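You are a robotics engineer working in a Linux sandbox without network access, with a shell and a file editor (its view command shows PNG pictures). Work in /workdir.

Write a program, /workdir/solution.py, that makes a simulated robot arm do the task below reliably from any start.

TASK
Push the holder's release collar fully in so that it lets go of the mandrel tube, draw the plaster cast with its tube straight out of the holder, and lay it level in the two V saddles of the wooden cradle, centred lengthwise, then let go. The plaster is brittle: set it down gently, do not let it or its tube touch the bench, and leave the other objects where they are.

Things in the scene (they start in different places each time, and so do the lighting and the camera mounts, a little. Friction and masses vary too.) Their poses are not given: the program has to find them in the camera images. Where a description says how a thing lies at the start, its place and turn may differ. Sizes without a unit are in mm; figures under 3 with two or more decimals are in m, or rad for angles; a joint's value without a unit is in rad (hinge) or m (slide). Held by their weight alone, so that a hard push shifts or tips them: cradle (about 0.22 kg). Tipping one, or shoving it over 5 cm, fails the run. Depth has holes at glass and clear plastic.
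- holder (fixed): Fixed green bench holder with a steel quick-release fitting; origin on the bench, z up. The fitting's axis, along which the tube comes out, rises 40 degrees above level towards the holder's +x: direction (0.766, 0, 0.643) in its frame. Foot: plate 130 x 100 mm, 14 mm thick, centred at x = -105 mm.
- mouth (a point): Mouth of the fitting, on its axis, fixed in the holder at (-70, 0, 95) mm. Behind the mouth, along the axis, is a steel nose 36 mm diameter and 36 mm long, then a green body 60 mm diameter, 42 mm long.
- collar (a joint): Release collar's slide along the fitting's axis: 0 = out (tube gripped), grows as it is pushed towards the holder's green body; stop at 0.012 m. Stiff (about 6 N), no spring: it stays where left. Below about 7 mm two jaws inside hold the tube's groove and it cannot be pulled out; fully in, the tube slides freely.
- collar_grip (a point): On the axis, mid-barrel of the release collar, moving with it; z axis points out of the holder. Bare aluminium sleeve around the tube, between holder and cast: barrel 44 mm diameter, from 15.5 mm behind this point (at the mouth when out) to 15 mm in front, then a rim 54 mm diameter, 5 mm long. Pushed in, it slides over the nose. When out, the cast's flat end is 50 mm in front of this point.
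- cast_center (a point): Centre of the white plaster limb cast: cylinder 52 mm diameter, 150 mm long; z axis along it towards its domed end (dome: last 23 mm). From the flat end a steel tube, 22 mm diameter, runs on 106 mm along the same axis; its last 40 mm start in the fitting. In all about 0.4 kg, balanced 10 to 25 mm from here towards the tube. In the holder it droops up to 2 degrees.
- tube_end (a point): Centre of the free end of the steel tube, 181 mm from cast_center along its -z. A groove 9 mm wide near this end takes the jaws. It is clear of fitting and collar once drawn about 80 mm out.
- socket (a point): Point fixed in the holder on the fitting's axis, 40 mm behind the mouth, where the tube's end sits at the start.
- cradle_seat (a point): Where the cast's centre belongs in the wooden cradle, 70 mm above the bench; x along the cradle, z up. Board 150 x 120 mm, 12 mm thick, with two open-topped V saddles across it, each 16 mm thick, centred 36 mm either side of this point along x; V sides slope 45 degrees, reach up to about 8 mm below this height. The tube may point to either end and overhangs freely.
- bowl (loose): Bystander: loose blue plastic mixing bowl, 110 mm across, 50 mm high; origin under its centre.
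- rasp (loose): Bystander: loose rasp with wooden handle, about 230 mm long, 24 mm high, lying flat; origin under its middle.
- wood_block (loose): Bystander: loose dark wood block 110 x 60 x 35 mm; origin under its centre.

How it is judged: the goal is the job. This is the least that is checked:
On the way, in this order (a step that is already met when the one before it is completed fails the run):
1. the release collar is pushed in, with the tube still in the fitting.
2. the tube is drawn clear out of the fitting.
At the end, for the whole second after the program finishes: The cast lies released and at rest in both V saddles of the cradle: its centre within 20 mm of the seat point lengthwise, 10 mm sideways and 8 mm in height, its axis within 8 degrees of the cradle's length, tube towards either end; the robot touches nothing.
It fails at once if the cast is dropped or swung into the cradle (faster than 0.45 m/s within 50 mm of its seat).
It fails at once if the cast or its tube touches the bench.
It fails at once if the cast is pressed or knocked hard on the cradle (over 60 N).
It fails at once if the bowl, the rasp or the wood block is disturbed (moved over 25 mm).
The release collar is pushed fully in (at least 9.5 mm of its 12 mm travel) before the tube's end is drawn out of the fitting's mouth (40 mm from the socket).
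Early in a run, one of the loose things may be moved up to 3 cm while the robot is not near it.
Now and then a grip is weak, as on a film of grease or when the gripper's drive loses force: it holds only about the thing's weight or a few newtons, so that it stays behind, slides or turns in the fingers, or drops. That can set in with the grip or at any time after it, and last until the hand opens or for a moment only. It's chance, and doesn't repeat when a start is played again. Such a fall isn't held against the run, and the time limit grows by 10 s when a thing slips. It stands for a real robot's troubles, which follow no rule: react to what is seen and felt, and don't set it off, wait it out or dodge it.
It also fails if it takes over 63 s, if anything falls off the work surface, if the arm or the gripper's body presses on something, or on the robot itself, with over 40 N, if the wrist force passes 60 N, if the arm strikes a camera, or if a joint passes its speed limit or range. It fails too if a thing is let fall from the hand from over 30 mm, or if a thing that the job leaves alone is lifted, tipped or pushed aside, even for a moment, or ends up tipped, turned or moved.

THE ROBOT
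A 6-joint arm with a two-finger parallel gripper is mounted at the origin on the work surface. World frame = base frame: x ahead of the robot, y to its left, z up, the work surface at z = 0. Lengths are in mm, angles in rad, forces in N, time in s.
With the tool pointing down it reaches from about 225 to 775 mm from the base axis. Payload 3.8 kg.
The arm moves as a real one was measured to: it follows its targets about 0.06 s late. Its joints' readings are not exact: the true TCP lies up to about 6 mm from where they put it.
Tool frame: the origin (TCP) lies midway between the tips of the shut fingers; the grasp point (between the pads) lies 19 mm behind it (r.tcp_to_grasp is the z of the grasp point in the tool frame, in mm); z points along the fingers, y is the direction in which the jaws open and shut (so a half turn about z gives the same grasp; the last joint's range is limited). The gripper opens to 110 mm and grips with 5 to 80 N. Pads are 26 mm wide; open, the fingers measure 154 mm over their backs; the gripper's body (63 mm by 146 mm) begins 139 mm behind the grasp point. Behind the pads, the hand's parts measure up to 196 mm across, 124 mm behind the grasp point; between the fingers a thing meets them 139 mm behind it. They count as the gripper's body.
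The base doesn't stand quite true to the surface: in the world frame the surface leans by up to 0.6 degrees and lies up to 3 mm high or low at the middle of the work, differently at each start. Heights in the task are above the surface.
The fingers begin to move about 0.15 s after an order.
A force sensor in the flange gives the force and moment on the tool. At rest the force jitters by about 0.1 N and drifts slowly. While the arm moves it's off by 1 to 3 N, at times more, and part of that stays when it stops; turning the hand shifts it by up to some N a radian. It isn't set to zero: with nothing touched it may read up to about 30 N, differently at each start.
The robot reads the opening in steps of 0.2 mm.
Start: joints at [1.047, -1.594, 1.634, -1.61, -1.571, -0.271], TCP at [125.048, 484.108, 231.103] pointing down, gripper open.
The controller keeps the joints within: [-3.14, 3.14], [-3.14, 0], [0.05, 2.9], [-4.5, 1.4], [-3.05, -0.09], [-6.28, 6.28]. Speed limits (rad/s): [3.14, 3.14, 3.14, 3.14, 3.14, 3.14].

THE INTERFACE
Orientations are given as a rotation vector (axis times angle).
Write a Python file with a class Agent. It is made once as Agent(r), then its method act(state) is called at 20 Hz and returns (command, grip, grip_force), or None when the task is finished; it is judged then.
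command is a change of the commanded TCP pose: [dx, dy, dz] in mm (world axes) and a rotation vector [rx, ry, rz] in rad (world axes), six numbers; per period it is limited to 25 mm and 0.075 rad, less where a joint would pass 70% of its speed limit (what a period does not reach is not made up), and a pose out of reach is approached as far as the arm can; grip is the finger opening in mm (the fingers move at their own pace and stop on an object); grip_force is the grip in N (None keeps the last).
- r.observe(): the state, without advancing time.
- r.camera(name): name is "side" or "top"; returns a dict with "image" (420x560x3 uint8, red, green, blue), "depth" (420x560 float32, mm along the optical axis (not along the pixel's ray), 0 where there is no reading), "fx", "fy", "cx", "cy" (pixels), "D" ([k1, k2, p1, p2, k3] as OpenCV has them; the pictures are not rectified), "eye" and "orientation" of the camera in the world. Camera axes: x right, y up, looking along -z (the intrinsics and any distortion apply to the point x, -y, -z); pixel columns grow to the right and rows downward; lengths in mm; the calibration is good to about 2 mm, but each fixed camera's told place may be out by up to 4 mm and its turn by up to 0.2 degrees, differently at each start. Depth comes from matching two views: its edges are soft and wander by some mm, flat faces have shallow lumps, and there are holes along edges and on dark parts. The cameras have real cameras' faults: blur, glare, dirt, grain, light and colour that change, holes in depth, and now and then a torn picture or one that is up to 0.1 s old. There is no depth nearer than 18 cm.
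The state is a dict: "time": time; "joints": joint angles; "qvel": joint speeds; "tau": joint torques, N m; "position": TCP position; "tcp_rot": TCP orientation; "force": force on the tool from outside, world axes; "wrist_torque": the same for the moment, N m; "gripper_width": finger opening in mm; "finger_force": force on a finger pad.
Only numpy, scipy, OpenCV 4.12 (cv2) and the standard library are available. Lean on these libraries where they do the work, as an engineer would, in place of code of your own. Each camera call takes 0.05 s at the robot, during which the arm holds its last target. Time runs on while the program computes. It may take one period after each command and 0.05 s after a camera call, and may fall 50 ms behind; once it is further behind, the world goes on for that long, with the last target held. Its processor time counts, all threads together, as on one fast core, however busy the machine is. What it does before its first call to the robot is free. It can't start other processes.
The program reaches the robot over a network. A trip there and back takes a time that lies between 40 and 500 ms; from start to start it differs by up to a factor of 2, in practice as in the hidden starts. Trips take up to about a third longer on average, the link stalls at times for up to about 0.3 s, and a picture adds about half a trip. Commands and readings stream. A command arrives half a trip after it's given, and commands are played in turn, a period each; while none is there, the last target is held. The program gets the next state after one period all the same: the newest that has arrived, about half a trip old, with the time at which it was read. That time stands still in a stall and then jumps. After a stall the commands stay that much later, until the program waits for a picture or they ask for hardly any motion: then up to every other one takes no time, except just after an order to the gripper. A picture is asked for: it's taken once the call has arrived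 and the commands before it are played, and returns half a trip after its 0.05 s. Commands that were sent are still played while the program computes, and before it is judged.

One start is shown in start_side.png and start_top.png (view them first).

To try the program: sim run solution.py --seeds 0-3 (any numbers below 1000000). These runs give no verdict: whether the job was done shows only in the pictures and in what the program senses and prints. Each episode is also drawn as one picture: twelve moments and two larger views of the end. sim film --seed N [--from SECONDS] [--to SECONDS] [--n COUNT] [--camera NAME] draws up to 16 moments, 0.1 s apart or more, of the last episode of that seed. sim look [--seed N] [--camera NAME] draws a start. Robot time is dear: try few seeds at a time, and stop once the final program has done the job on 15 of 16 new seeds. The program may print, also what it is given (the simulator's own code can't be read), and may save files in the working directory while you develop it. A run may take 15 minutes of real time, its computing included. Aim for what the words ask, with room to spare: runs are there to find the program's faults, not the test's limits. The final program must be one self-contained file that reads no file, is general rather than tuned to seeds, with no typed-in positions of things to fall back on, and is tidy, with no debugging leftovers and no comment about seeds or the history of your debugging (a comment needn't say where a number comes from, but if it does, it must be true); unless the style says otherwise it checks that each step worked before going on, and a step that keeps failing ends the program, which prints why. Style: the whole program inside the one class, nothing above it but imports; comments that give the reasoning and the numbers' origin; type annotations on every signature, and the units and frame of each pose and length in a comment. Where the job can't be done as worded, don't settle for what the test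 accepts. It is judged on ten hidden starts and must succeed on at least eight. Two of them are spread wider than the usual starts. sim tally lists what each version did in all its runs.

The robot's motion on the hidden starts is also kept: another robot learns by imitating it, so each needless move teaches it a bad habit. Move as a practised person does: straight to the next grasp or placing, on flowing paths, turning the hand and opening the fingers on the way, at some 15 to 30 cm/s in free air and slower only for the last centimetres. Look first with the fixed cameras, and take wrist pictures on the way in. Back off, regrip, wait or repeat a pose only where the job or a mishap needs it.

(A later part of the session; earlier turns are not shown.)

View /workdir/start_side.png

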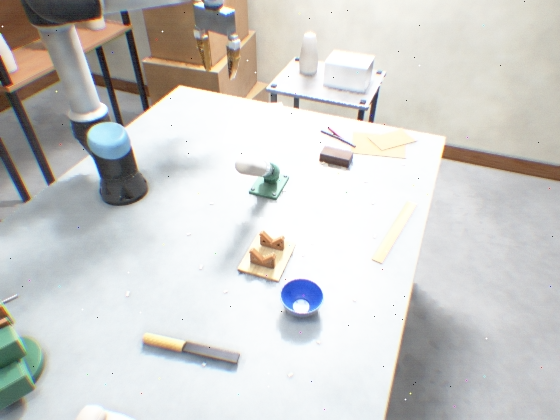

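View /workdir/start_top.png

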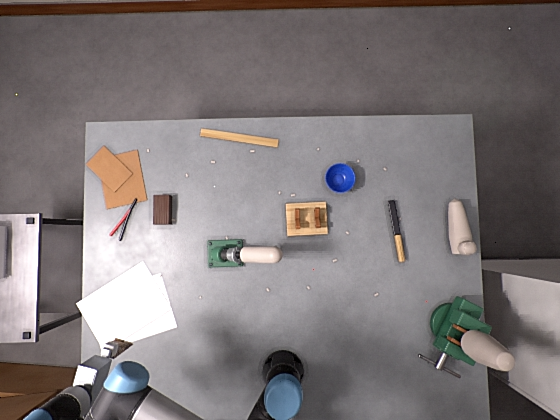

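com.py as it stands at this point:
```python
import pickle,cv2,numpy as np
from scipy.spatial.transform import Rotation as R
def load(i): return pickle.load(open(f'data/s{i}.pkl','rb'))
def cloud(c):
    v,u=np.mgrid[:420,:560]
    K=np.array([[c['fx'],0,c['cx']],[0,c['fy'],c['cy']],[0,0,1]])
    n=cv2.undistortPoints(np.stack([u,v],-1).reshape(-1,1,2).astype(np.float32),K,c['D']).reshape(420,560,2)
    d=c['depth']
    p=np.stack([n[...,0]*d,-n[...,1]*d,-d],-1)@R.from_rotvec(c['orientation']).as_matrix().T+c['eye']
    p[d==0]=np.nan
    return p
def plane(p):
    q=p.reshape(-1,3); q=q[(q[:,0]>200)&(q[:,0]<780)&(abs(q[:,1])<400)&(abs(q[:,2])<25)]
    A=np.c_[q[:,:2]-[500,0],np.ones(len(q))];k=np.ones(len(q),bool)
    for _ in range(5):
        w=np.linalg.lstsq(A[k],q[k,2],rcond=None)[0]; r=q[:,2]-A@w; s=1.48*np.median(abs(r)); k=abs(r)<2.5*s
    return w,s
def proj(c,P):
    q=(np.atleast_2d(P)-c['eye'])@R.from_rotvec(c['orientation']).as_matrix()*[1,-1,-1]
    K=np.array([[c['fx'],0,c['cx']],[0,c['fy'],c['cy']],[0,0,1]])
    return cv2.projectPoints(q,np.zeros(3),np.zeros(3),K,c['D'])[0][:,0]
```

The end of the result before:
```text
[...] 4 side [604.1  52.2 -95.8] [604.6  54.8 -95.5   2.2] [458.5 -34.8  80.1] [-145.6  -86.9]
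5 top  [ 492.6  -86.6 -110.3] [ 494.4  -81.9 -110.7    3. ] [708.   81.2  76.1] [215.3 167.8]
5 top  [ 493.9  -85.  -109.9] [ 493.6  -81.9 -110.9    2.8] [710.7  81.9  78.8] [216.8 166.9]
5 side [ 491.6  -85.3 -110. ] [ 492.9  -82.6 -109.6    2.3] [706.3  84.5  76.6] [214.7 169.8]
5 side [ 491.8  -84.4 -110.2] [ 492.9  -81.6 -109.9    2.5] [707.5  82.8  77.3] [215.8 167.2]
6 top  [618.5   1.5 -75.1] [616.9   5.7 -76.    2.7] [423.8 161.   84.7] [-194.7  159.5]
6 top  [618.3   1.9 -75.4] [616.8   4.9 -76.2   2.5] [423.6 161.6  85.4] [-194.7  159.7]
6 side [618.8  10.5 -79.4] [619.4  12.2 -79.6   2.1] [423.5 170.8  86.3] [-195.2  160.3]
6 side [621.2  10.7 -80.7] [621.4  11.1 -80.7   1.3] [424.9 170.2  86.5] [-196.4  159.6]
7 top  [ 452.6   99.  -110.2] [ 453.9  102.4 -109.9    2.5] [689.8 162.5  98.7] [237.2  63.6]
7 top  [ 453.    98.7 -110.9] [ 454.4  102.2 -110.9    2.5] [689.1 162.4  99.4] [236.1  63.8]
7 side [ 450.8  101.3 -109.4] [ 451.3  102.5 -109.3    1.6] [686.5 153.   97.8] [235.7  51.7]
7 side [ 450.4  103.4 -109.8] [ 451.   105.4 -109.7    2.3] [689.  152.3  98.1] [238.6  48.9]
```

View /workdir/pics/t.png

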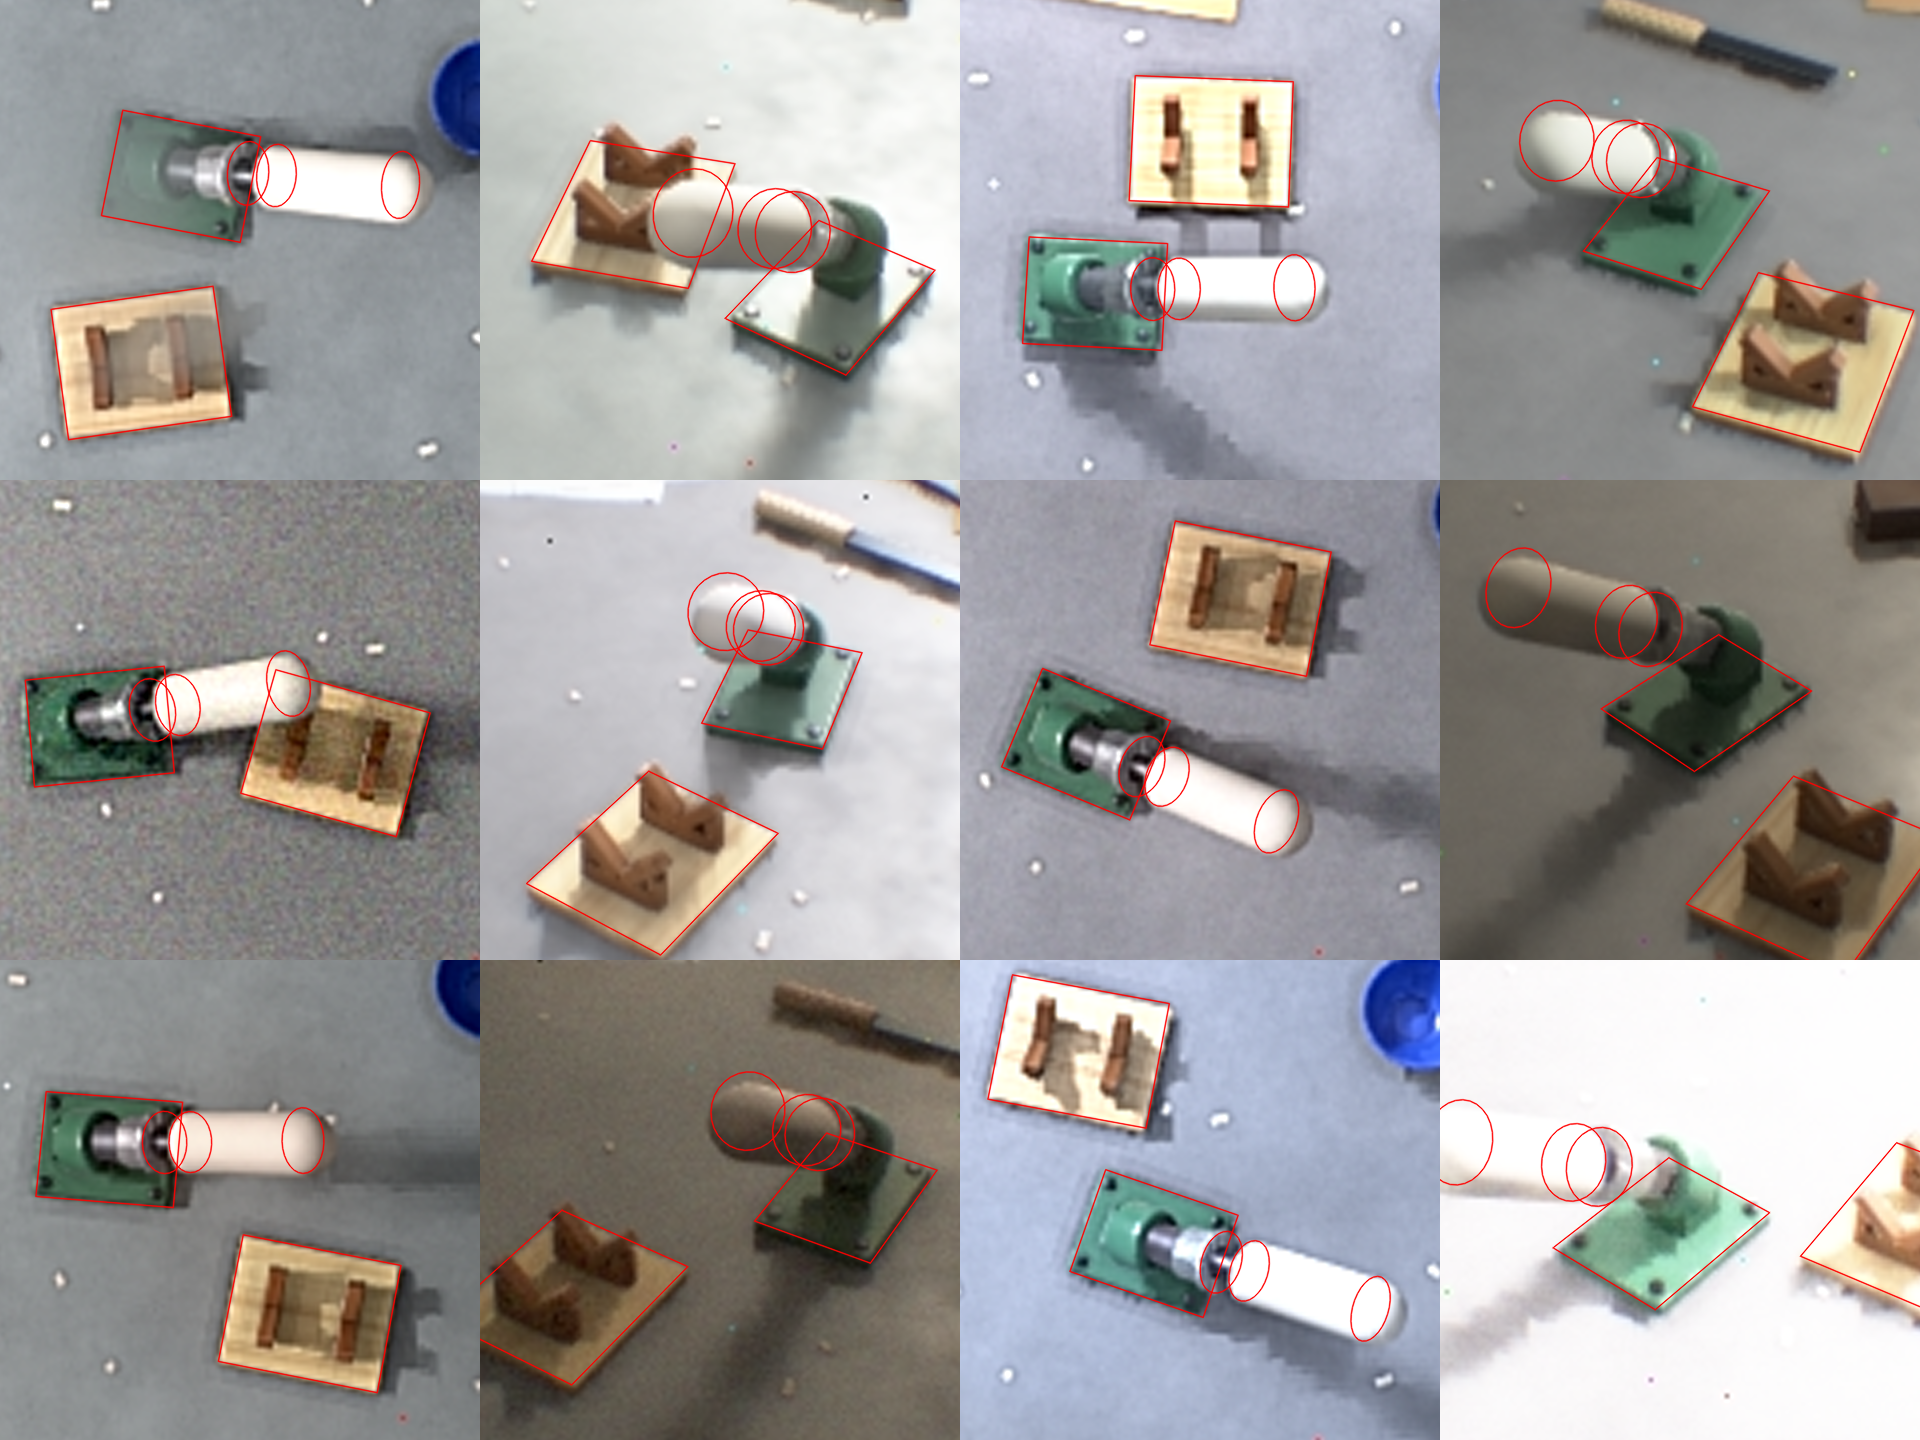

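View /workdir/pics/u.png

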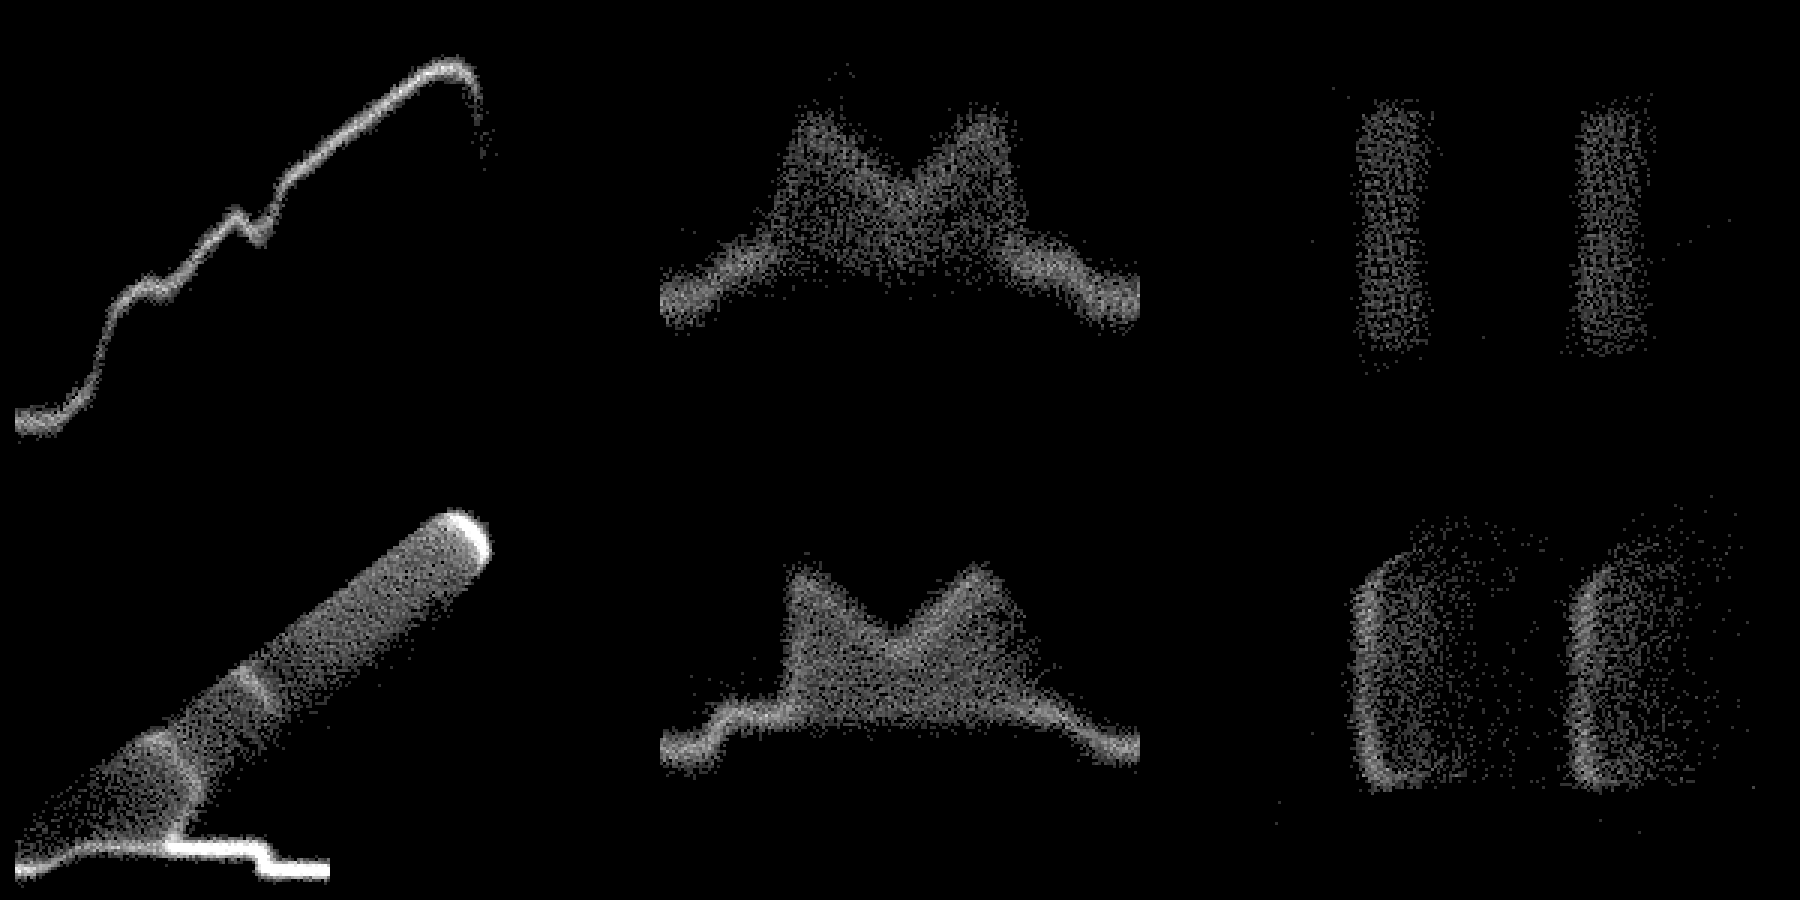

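```bash
cd /workdir; sed -n '1,/^H=/p' p1.py | sed '$d' > mod.py; cat > p2.py <<'E'
from mod import *
from scipy.optimize import minimize
def edgefit(c,w,x,dr=1.9):
    im=cv2.GaussianBlur(np.sqrt(c['image'].astype(np.float32)),(0,0),.7)
    def score(x):
        Rz=R.from_euler('z',x[2]).as_matrix();e=np.radians(40-dr);a=np.array([np.cos(e),0,np.sin(e)])
        eye=loc(c['eye'][None],x)[0];P=[];N=[]
        for o,ax,s0,s1,r in((M-20*A+161*a,a,-70,49,26),(M,A,-74,-40,30),(M,A,2,28,22)):
            q=o+np.arange(s0,s1,4)[:,None]*ax;n=np.cross(ax,q-eye);n/=np.linalg.norm(n,axis=1)[:,None]
            P+=[q+r*n,q-r*n];N+=[n,-n]
        for sg in(1,-1):
            t=np.arange(-165,-45,5.);P.append(np.c_[t,t*0+50*sg,t*0+14]);N.append(np.tile([0,sg,0],(len(t),1)))
            t=np.arange(-45,46,5.);P.append(np.c_[t*0-105+65*sg,t,t*0+14]);N.append(np.tile([sg,0,0],(len(t),1)))
        o=M-20*A+210*a;v=o-eye;v/=np.linalg.norm(v);n=np.cross(a,v);n/=np.linalg.norm(n);m=np.cross(v,n);t=np.linspace(-1.5,1.5,20)[:,None];n=np.cos(t)*m+np.sin(t)*n;P.append(o+26*n);N.append(n)
        P=np.vstack(P);N=np.vstack(N);Q=np.vstack([P+2.5*N,P-2.5*N])@Rz.T+[x[0],x[1],0];Q[:,2]+=(Q[:,0]-500)*w[0]+Q[:,1]*w[1]+w[2]
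        u=proj(c,Q);v=np.stack([ndimage.map_coordinates(im[...,k],u.T[::-1],order=1) for k in range(3)],1).reshape(2,-1,3)
        return -np.linalg.norm(v[0]-v[1],axis=1).mean()
    return minimize(score,x,method='Nelder-Mead',options=dict(initial_simplex=np.vstack([x,x+np.diag([2,2,.02])]))).x
out={}
for i in range(8):
    d=load(i)
    for n in('top','side'):
      for c in d[n]:
        p=cloud(c);w,s=plane(p)
        dd=cv2.medianBlur(c['depth'],3);g=cv2.morphologyEx(dd,cv2.MORPH_GRADIENT,np.ones((3,3))).ravel()
        p=p.reshape(-1,3);k=(p[:,0]>220)&(p[:,0]<800)&(abs(p[:,1])<330);p=p[k];g=g[k]
        p[:,2]-=(p[:,0]-500)*w[0]+p[:,1]*w[1]+w[2]
        if n=='top':
            q=p[(p[:,2]>120)&(p[:,2]<280)];gg=np.polyfit(q[:,2],q[:,:2],1)[0];x0=[*q[:,:2].mean(0),np.arctan2(gg[1],gg[0])]
        for th in(999,40,25):
            q=p[(p[:,2]>70)&(full(x0,p)<40)&(g<th)]
            x=least_squares(full,x0,args=(q,1.9),loss='cauchy',f_scale=4,x_scale=[1,1,.01]).x
            out.setdefault((n,th),[]).append(x)
        out.setdefault((n,'e'),[]).append(edgefit(c,w,x))
o={k:np.array(v).reshape(8,3,3)*[1,1,57.3] for k,v in out.items()}
for k,v in o.items():
    e=v-o['top','e'].mean(1,keepdims=True);e2=v-o[k[0],'e'].mean(1,keepdims=True)
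    print(k,'vs top edge',e.mean((0,1)).round(2),e.std((0,1)).round(2),'vs own edge',e2.mean((0,1)).round(2),e2.std((0,1)).round(2),'rep',v.std(1,ddof=1).mean(0).round(2))
print(o['top','e'].mean(1).round(1),(o['side','e']-o['top','e']).mean(1).round(1))
E
python3 p2.py
```

```text
('top', 999) vs top edge [ 0.28 -1.5   0.31] [1.52 4.03 1.12] vs own edge [ 0.28 -1.5   0.31] [1.52 4.03 1.12] rep [0.29 0.48 0.46]
('top', 40) vs top edge [ 0.25 -1.43  0.37] [1.47 4.06 1.11] vs own edge [ 0.25 -1.43  0.37] [1.47 4.06 1.11] rep [0.35 0.45 0.47]
('top', 25) vs top edge [ 0.2  -1.53  0.42] [1.47 4.05 1.17] vs own edge [ 0.2  -1.53  0.42] [1.47 4.05 1.17] rep [0.34 0.48 0.52]
('top', 'e') vs top edge [ 0. -0. -0.] [0.23 2.24 0.05] vs own edge [ 0. -0. -0.] [0.23 2.24 0.05] rep [0.17 1.42 0.04]
('side', 999) vs top edge [ 0.34  0.55 -1.38] [5.69 5.67 3.05] vs own edge [-0.91  4.79 -1.69] [5.46 9.83 4.82] rep [1.71 0.58 1.2 ]
('side', 40) vs top edge [-0.75  0.43 -0.49] [4.82 5.55 2.76] vs own edge [-2.01  4.67 -0.8 ] [ 4.32 10.25  3.32] rep [2.06 0.82 1.53]
('side', 25) vs top edge [-0.07 -4.27 -0.52] [ 6.59 11.92  4.8 ] vs own edge [-1.33 -0.03 -0.82] [4.96 2.58 4.16] rep [3.12 1.33 2.64]
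('side', 'e') vs top edge [ 1.25 -4.24  0.3 ] [ 6.87 10.57  5.41] vs own edge [-0.  0.  0.] [4.87 1.68 4.44] rep [2.62 0.95 2.75]
[[ 633.7  -70.6 -102.6]
 [ 558.5   44.6  -93.4]
 [ 583.9  105.9  -84.2]
 [ 488.6    6.1 -111.7]
 [ 603.9   53.6  -94.1]
 [ 492.9  -86.1 -109.3]
 [ 617.1    3.1  -78. ]
 [ 456.9  112.4 -110.7]] [[ -4.8  -3.5   1.7]
 [ 10.7  -8.5  -4.2]
 [  6.1 -28.   -2.5]
 [  1.3   6.4   0.4]
 [  0.3  -1.3  -0.2]
 [  1.2   2.7  -0.7]
 [  0.2   6.    7. ]
 [ -4.9  -7.8   1. ]]
```

```bash
cd /workdir; cat > solution.py <<'E'
from collections import deque
from typing import Any, Callable, Generator, Optional, Sequence

import cv2
import numpy as np
from scipy import ndimage
from scipy.interpolate import BSpline
from scipy.optimize import least_squares, minimize
from scipy.spatial.transform import Rotation


class Agent:
    DT = 0.05
    UP = np.array([0.0, 0.0, 1.0])
    MOUTH = np.array([-70.0, 0.0, 95.0])
    RISE = np.radians(40.0)
    DROOP = np.radians(1.9)

    def __init__(self, r):
        self.r = r
        self.job = self._job()
        self.rays = {}
        self.mounts = {}
        self.lean = Rotation.identity()
        self.origin = np.zeros(3)
        self.opening = 110.
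        self.squeeze = 15.

    def act(self, state):
        self.state = state
        self._read()
        return next(self.job, None)

    def _read(self):
        s = self.state; back = self.lean.inv()
        self.rot = back * Rotation.from_rotvec(s["tcp_rot"])
        self.pos = back.apply(s["position"] - self.origin) + self.rot.apply([0, 0, self.r.tcp_to_grasp])
        self.force = back.apply(s["force"])
        self.torque = back.apply(s["wrist_torque"])
        self.width = s["gripper_width"]

    # shapes
    @staticmethod
    def _local(points, place):
        return Rotation.from_euler("z", -place[2]).apply(points - [place[0], place[1], 0.0])

    @staticmethod
    def _box(points, centre, half):
        q = np.abs(points - centre) - half
        return np.linalg.norm(np.maximum(q, 0), axis=1) + np.minimum(q.max(axis=1), 0)

    @staticmethod
    def _rod(points, origin, axis, parts):
        along = (points - origin) @ axis
        out = np.linalg.norm(points - origin - np.outer(along, axis), axis=1)
        start, end, radius = np.array(parts, float).T[..., None]
        u, v = np.maximum(start - along, along - end), out - radius
        return (np.hypot(np.maximum(u, 0), np.maximum(v, 0)) + np.minimum(np.maximum(u, v), 0)).min(axis=0)

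    @staticmethod
    def _direction(yaw, rise):
        return np.array([np.cos(rise) * np.cos(yaw), np.cos(rise) * np.sin(yaw), np.sin(rise)])

    def _fitting(self, holder):
        return Rotation.from_euler("z", holder[2]).apply(self.MOUTH) + [holder[0], holder[1], 0], self._direction(holder[2], self.RISE)

    def _mounted(self, holder):
        mouth, axis = self._fitting(holder)
        drooped = self._direction(holder[2], self.RISE - self.DROOP)
        return mouth - 20 * axis + 161 * drooped, drooped

    def _cast_gap(self, points, centre, axis):
        dome = np.linalg.norm(points - centre - 49 * axis, axis=1) - 26
        return np.where((points - centre) @ axis > 49, dome, self._rod(points, centre, axis, [(-75, 99, 26), (-181, -75, 11)]))

    def _holder_gap(self, points, holder):
        fitting = self._rod(points, *self._fitting(holder), [(-78, -36, 30), (-36, 0, 18), (0, 30.5, 22), (30.5, 35.5, 27)])
        return np.minimum(fitting, self._box(self._local(points, holder), [-105, 0, 0], [65, 50, 14]))

    def _loaded_gap(self, points, holder):
        return np.minimum(self._holder_gap(points, holder), self._cast_gap(points, *self._mounted(holder)))

    def _cradle_gap(self, points, cradle):
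        q = self._local(points, cradle)
        q[:, :2] = np.abs(q[:, :2])
        saddle = np.maximum(self._box(q, [36, 0, 31], [8, 38, 31]), (q[:, 2] - 33.2 - q[:, 1]) / np.sqrt(2))
        return np.minimum(saddle, self._box(q, [0, 0, 0], [75, 60, 12]))

    @staticmethod
    def _fit(points, gap, guess, scale):
        x = np.array(guess, float)
        for reach in (30, 12):
            near = points[np.abs(gap(points, x)) < reach]
            if len(near) < 30:
                break
            near = near[::1 + len(near) // 1500]
            x = x + scale * least_squares(lambda d: gap(near, x + d * scale), np.zeros(len(x)), loss="soft_l1", f_scale=3.0, ftol=1e-4, max_nfev=25).x
        return x

    def _look(self, name):
        pic = self.r.camera(name)
        if name not in self.rays:
            rows, cols = np.indices(pic["depth"].shape, np.float32)
            flat = cv2.undistortPoints(np.dstack([cols, rows]).reshape(-1, 1, 2), self._lens(pic), pic["D"])[:, 0]
            self.rays[name] = Rotation.from_rotvec(pic["orientation"]).apply(np.c_[flat[:, 0], -flat[:, 1], -np.ones(len(flat))])
        depth = pic["depth"].ravel()
        points = self.rays[name] * depth[:, None] + pic["eye"]
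        radius = np.hypot(points[:, 0], points[:, 1])
        points = points[(depth > 0) & (radius > 180) & (radius < 920) & (points[:, 2] > -30) & (points[:, 2] < 450)]
        if name not in self.mounts:
            low = points[points[:, 2] < 30][::5]
            design, keep = np.c_[low[:, :2], np.ones(len(low))], np.ones(len(low), bool)
            for limit in (15, 10, 8, 8):
                plane = np.linalg.lstsq(design[keep], low[keep, 2], rcond=None)[0]
                keep = np.abs(low[:, 2] - design @ plane) < limit
            self.mounts[name] = Rotation.from_rotvec([plane[1], -plane[0], 0]), plane[2] * self.UP
        lean, origin = self.mounts[name]
        self.picture = pic
        return lean.inv().apply(points - origin)

    @staticmethod
    def _lens(pic):
        return np.array([[pic["fx"], 0, pic["cx"]], [0, pic["fy"], pic["cy"]], [0, 0, 1]])

    @staticmethod
    def _clusters(points, cell=12.):
        if not len(points):
            return []
        index = ((points - points.min(axis=0)) / cell).astype(int)
        grid = np.zeros(index.max(axis=0) + 1, bool)
        grid[tuple(index.T)] = True
        labels = ndimage.label(grid, np.ones((3, 3, 3)))[0][tuple(index.T)]
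        return [points[labels == k] for k in np.flatnonzero(np.bincount(labels) >= 60)]

    def _find_holder(self, top):
        best, most = None, 0
        high = top[top[:, 2] > 72]
        for blob in self._clusters(high[(high[:, 2] > 140) & (high[:, 2] < 300)]):
            if len(blob) > 2500:
                continue
            run = np.polyfit(blob[:, 2], blob[:, :2], 1)[0]
            yaw = np.arctan2(run[1], run[0])
            guess = [*(blob.mean(axis=0) - 25 * self._direction(yaw, 0))[:2], yaw]
            near = high[np.linalg.norm(high[:, :2] - guess[:2], axis=1) < 170]
            place = self._fit(near, self._loaded_gap, guess, np.array([10, 10, 0.1]))
            gap = np.abs(self._loaded_gap(near, place))
            score = np.sum(gap < 6) - np.sum((gap > 12) & (gap < 50))
            self.dbg('holder', place.round(2), len(blob), score)
            if score > most:
                best, most = place, score
        return best

    def dbg(self, *a):
        print(*a)

    def _align_holder(self, holder, pic):
        lean, origin = self.mounts["top"]
        eye = self._local(lean.inv().apply(pic["eye"] - origin), holder)
        home = np.zeros(3)
        edge, normal = [], []
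        for (centre, axis), start, end, radius in ((self._mounted(home), -65, 45, 26), (self._fitting(home), -72, -42, 30), (self._fitting(home), 4, 26, 22)):
            spine = centre + np.outer(np.arange(start, end, 4), axis)
            side = np.cross(axis, spine - eye)
            side /= np.linalg.norm(side, axis=1, keepdims=True)
            edge += [spine + radius * side, spine - radius * side]
            normal += [side, side]
        for y in (-50, 50):
            edge.append(np.linspace([-160, y, 14], [-50, y, 14], 22))
            normal.append(np.tile([0, 1, 0], (22, 1)))
        edge, normal = np.vstack(edge), np.vstack(normal)
        probes = np.vstack([edge + 2.5 * normal, edge - 2.5 * normal])
        image = cv2.GaussianBlur(np.sqrt(pic["image"].astype(np.float32)), (0, 0), 0.7)
        to_camera = Rotation.from_rotvec(pic["orientation"]).inv()
        moves = np.array([[-np.sin(holder[2]), np.cos(holder[2]), 0], [0, 0, 0.01]])

        def cost(move):
            place = holder + move @ moves
            world = lean.apply(Rotation.from_euler("z", place[2]).apply(probes) + [*place[:2], 0]) + origin
            pixels = cv2.projectPoints(to_camera.apply(world - pic["eye"]) * [1, -1, -1], home, home, self._lens(pic), pic["D"])[0]
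            one, other = np.split(cv2.remap(image, pixels.astype(np.float32), None, cv2.INTER_LINEAR)[:, 0], 2)
            return -np.linalg.norm(one - other, axis=1).mean()

        move = minimize(cost, [0, 0], method="Nelder-Mead", options={"initial_simplex": [[-1, -1], [2, 0], [0, 2]], "xatol": 0.1, "fatol": 0.01}).x
        self.dbg('align', move)
        return holder + move @ moves if np.abs(move).max() < 6 else holder

    def _find_cradle(self, points):
        cell = 6.0
        points = points[points[:, 2] < 90]
        corner = points[:, :2].min(axis=0)
        index = ((points[:, :2] - corner) / cell).round().astype(int)
        layers = np.zeros((*(index.max(axis=0) + 1), 3), np.float32)
        np.add.at(layers, (*index.T, np.digitize(points[:, 2], [6, 24])), 1)
        layers /= np.maximum(layers.sum(axis=2, keepdims=True), 1)
        spots = np.c_[(np.indices((37, 37)).reshape(2, -1).T - 18) * cell, np.zeros(37 * 37)]
        best, most = None, 0
        for yaw in np.arange(0, np.pi, np.pi / 15):
            x, y, _ = np.abs(self._local(spots, [0, 0, yaw])).T
            saddle = (np.abs(x - 36) < 8) & (y < 36)
            board = (x < 72) & (y < 57) & ((np.abs(x - 36) > 16) | (y > 46))
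            bench = ((x > 82) | (y > 67)) & (x < 100) & (y < 85)
            pattern = np.stack([m / m.sum() / 3 for m in (bench, board, saddle)], axis=1).reshape(37, 37, 3)
            _, score, _, (col, row) = cv2.minMaxLoc(cv2.matchTemplate(layers, pattern.astype(np.float32), cv2.TM_CCORR))
            if score > most:
                best, most = [*(corner + (np.array([row, col]) + 18) * cell), yaw], score
        self.dbg('cradle', np.round(best, 2), most)
        return best

    def _survey(self):
        side, top = self._look("side"), self._look("top")
        scale = np.array([10, 10, 0.1])
        holder = self._align_holder(self._find_holder(top), self.picture)
        cradle = self._find_cradle(np.vstack([top, side]))
        top, side = top[top[:, 2] > 8], side[side[:, 2] > 6]
        cradle = self._fit(top, self._cradle_gap, cradle, scale)
        shift = np.append(self._fit(side, lambda p, d: np.minimum(self._loaded_gap(p - [*d, 0], holder), self._cradle_gap(p - [*d, 0], cradle)), [0, 0], scale[:2]), 0)
        cradle = self._fit(np.vstack([top, side - shift]), self._cradle_gap, cradle, scale)
        self.dbg('shift', shift.round(1), holder.round(3), cradle.round(3))
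        self.holder, self.cradle = holder + shift / 2, cradle + shift / 2
        leans, origins = zip(*self.mounts.values())
        self.lean = Rotation.concatenate(leans).mean()
        self.origin = np.mean(origins, axis=0)
        level = (self.lean.apply([500, 0, 0]) + self.origin)[2]
        self.origin[2] += np.clip(level, -3, 3) - level
        self.mounts["top"][1][:] -= shift / 2
        self.mounts["side"][1][:] += shift / 2
        self._read()
        self.aim, self.aim_rot = self.pos, self.rot

    # motion
    def _step(self, pos=None, rot=None):
        pos = self.aim if pos is None else pos
        rot = self.aim_rot if rot is None else rot
        tip = [0, 0, -self.r.tcp_to_grasp]
        move = pos + rot.apply(tip) - self.aim - self.aim_rot.apply(tip)
        turn = (rot * self.aim_rot.inv()).as_rotvec()
        self.aim, self.aim_rot = pos, rot
        yield self.lean.apply([move, turn]).ravel(), self.opening, self.squeeze

    def _wait(self, t):
        for _ in range(round(t / self.DT)):
            yield from self._step()

    def _glide(self, via, rot, speed=280., turn_span=(0, .85)):
        corners = np.array([self.aim, *via])
        k = min(2, len(via))
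        curve = BSpline(np.r_[[0] * k, np.linspace(0, 1, len(corners) - k + 1), [1] * k], corners, k)(np.linspace(0, 1, 200))
        arc = np.r_[0, np.cumsum(np.linalg.norm(np.diff(curve, axis=0), axis=1))]
        start = self.aim_rot
        turn = (rot * start.inv()).as_rotvec()
        n = int((max(arc[-1] / speed, np.linalg.norm(turn) * 1.5 / 1.2 / (turn_span[1] - turn_span[0])) + .5) / self.DT)
        t = (np.arange(n) + .5) * self.DT
        v = np.sin(np.pi / 2 * np.clip(t / .4, 0, 1)) ** 2 * np.sin(np.pi / 2 * np.clip(t[::-1] / .6, 0, 1)) ** 2
        for u in np.cumsum(v) / v.sum():
            w = np.interp(u, turn_span, [0, 1])
            yield from self._step(np.array([np.interp(u * arc[-1], arc, c) for c in curve.T]), Rotation.from_rotvec(turn * w * w * (3 - 2 * w)) * start)

    def _across(self, axis):
        x = axis if axis[:2] @ self.aim_rot.apply([1, 0, 0])[:2] > 0 else -axis
        y = np.cross(x, self.UP); y /= np.linalg.norm(y)
        return Rotation.from_matrix(np.column_stack([x, y, np.cross(x, y)]))

    def _job(self):
        self._survey()
        mouth, axis = self._fitting(self.holder)
        rot = self._across(axis); z = rot.apply(self.UP); y = rot.apply([0, 1, 0])
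        g = mouth + 7 * axis
        self.opening = 80; self.tag = 'app'
        yield from self._glide([g - 190 * z, g - 50 * z, g], rot)
        yield from self._wait(.4)
        self.zero = self.force; self.tzero = self.torque
        self.opening = 30; self.squeeze = 10; self.tag = 'close'
        yield from self._wait(1.2)
        self.tag = 'adm'
        for i in range(30):
            yield from self._step(self.aim + y * np.clip((self.force - self.zero) @ y * .01, -.3, .3))
        self.squeeze = 30; self.tag = 'sq'
        yield from self._wait(.5)
        self.tag = 'push'
        for i in range(50):
            if (self.force - self.zero) @ axis > 15: break
            yield from self._step(self.aim - .35 * axis)
        self.tag = 'hold'
        yield from self._wait(.4)
        self.opening = 80; self.tag = 'open'
        yield from self._wait(.7)
        c, a = self._mounted(self.holder); self.tag = 'app'
        yield from self._glide([c - 5 * a + y * ((self.aim - g) @ y)], self._across(a))
        yield from self._wait(.4)
        self.zero = self.force; self.tzero = self.torque
        self.opening = 30; self.squeeze = 10; self.tag = 'close'
        for i in range(30):
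            yield from self._step(self.aim + y * np.clip((self.force - self.zero) @ y * .01, -.3, .3))
        self.squeeze = 40; self.tag = 'sq'
        yield from self._wait(.5)
        self.tag = 'draw'
        for i in range(50):
            if np.linalg.norm(self.force - self.zero) > 30: return
            yield from self._step(self.aim + 2 * axis)
        self.tag = 'hold'
        yield from self._wait(.5)
        self._look('side'); self._look('top')
        d = self._direction(self.cradle[2], 0); seat = np.array([*self.cradle[:2], 70]); self.tag = 'carry'
        yield from self._glide([seat + [0, 0, 200], seat + [0, 0, 25]], self._across(d), turn_span=(0, .6))
        yield from self._wait(.4)
        self._look('side'); self._look('top')
        self.zero = self.force; self.tzero = self.torque; self.tag = 'down'
        yield from self._glide([seat + [0, 0, 8]], self.aim_rot)
        for i in range(60):
            if (self.force - self.zero)[2] > 4: break
            yield from self._step(self.aim - .3 * self.UP)
        self.tag = 'hold'
        yield from self._wait(.4)
        self.opening = 80; self.tag = 'open'
        yield from self._wait(.7); self.tag = 'app'
        yield from self._glide([seat + [0, 0, 100]], self.aim_rot)
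        self._look('side'); self._look('top')
E
cat > off.py <<'E'
from com import *
import time,solution
class Rb:
    tcp_to_grasp=-18.9
    def __init__(s,d,k):s.d=d;s.k=k
    def camera(s,n):return s.d[n][s.k]
for i in range(8):
    d=load(i);a=solution.Agent(Rb(d,0));a.state=d['state'];t=time.process_time();a._survey();print(i,'t',time.process_time()-t)
E
OMP_NUM_THREADS=1 OPENBLAS_NUM_THREADS=1 python3 off.py
cat > tail0.py <<'E'

import pickle, time
Base=Agent
class Agent(Base):
    def __init__(s,r):
        s.pics=[];s.log=[];s.tag='';s.zero=np.zeros(3);s.tzero=np.zeros(3)
        class P:
            tcp_to_grasp=r.tcp_to_grasp
            observe=staticmethod(r.observe)
            @staticmethod
            def camera(n):
                c=r.camera(n);s.pics.append((n,c,r.observe()));return c
        super().__init__(P)
    def act(s,st):
        o=super().act(st)
        b=s.rot.inv();f=lambda v,k=1:' '.join('%6.*f'%(k,x) for x in v)
        s.log.append('%5.2f %-6s p %s | e %s | F %s | T %s | w %5.1f ff %4.1f'%(st['time'],s.tag,f(s.pos),f(b.apply(s.aim-s.pos),2),f(b.apply(s.force-s.zero)),f(b.apply(s.torque-s.tzero),2),s.width,st['finger_force']))
        if o is None:
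            n='data/r_%d_%d'%(s.holder[0],s.cradle[0]);print(n)
            open(n+'.txt','w').write('\n'.join(s.log));pickle.dump(s.pics,open(n+'.pkl','wb'))
        return o
E
```

```text
holder [ 4.8820e+01 -9.1064e+02 -2.0000e-02] 518 -379
holder [ 168.74 -617.68    1.9 ] 1277 -1033
holder [ 1.6969e+02  4.7437e+02 -4.5000e-01] 83 -36
holder [634.46 -70.8   -1.76] 580 901
align [-0.8984375  -2.81640625]
cradle [484.27  67.04   1.68] 0.9295278787612915
shift [-5.5 -2.2  0. ] [633.576 -70.627  -1.793] [485.227  63.745   1.707]
0 t 0.505842098
holder [ 7.9680e+01 -9.0473e+02 -1.0000e-02] 635 -428
holder [ 1.2478e+02 -5.8939e+02  3.3000e-01] 1106 -863
holder [558.84  43.72  -1.65] 477 805
align [-1.42669678  1.75405884]
cradle [712.37  34.82   1.47] 0.9270530939102173
shift [ 4.  -6.6  0. ] [557.421  43.843  -1.636] [707.621  35.243   1.551]
1 t 0.4872639099999999
holder [ 3.6650e+01 -8.8502e+02  1.1000e-01] 1523 -594
holder [ 183.58 -616.65    2.11] 1075 -766
holder [ 1.7211e+02  4.6990e+02 -4.4000e-01] 62 -18
holder [584.99 107.3   -1.45] 532 827
align [-0.21952474 -1.78895867]
cradle [551.94  -8.58   1.47] 0.862088680267334
shift [-1.8  0.7  0. ] [584.775 107.27   -1.464] [551.987 -10.862   1.346]
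2 t 0.45952339600000003
holder [ 2.0100e+01 -9.1512e+02  2.0000e-02] 526 -320
holder [ 170.93 -624.3     1.98] 1159 -871
holder [491.12   6.83  -1.94] 589 895
align [-0.83581543 -0.35705566]
cradle [667.48 -32.12   1.47] 0.8340978622436523
shift [0.5 6.9 0. ] [490.343   7.125  -1.942] [664.653 -37.984   1.402]
3 t 0.4932733709999999
holder [ 6.2320e+01 -9.0655e+02  2.0000e-02] 368 -367
holder [ 167.2  -618.02    2.  ] 1195 -880
holder [164.5  470.11  -0.62] 60 -18
holder [603.45  52.45  -1.65] 537 827
align [-0.46270752  0.40582275]
cradle [457.9  -33.59   1.47] 0.8972519636154175
shift [-1.5  1.1  0. ] [602.989  52.492  -1.65 ] [459.51  -35.672   1.388]
4 t 0.5010398939999998
holder [ 3.4310e+01 -8.8478e+02  5.0000e-02] 1024 -404
holder [ 165.32 -615.39    1.92] 1177 -919
holder [493.71 -82.7   -1.93] 537 895
align [0.02697754 2.29302979]
cradle [709.44  84.95   1.26] 0.8772695660591125
shift [-1.1  2.3  0. ] [493.738 -82.712  -1.909] [707.194  82.39    1.332]
5 t 0.5557883119999998
holder [ 3.2580e+01 -8.8823e+02  9.0000e-02] 937 -323
holder [ 175.11 -621.67    2.03] 1192 -802
holder [616.28   3.53  -1.33] 575 930
align [-0.23757935 -4.18647766]
cradle [426.74 164.85   1.47] 0.8318105936050415
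shift [0.8 9.3 0. ] [616.051   3.469  -1.367] [423.28  161.382   1.485]
6 t 0.5921540689999998
holder [ 1.2972e+02 -5.9836e+02  3.0000e-01] 1195 -882
holder [ 1.6362e+02  4.7195e+02 -4.6000e-01] 64 -27
holder [454.52 102.3   -1.91] 583 928
align [-0.30230713 -4.2555542 ]
cradle [685.83 164.97   1.68] 0.8773316740989685
shift [-1.9  3.7  0. ] [454.234 102.398  -1.957] [689.287 164.483   1.723]
7 t 0.49589511799999997
```

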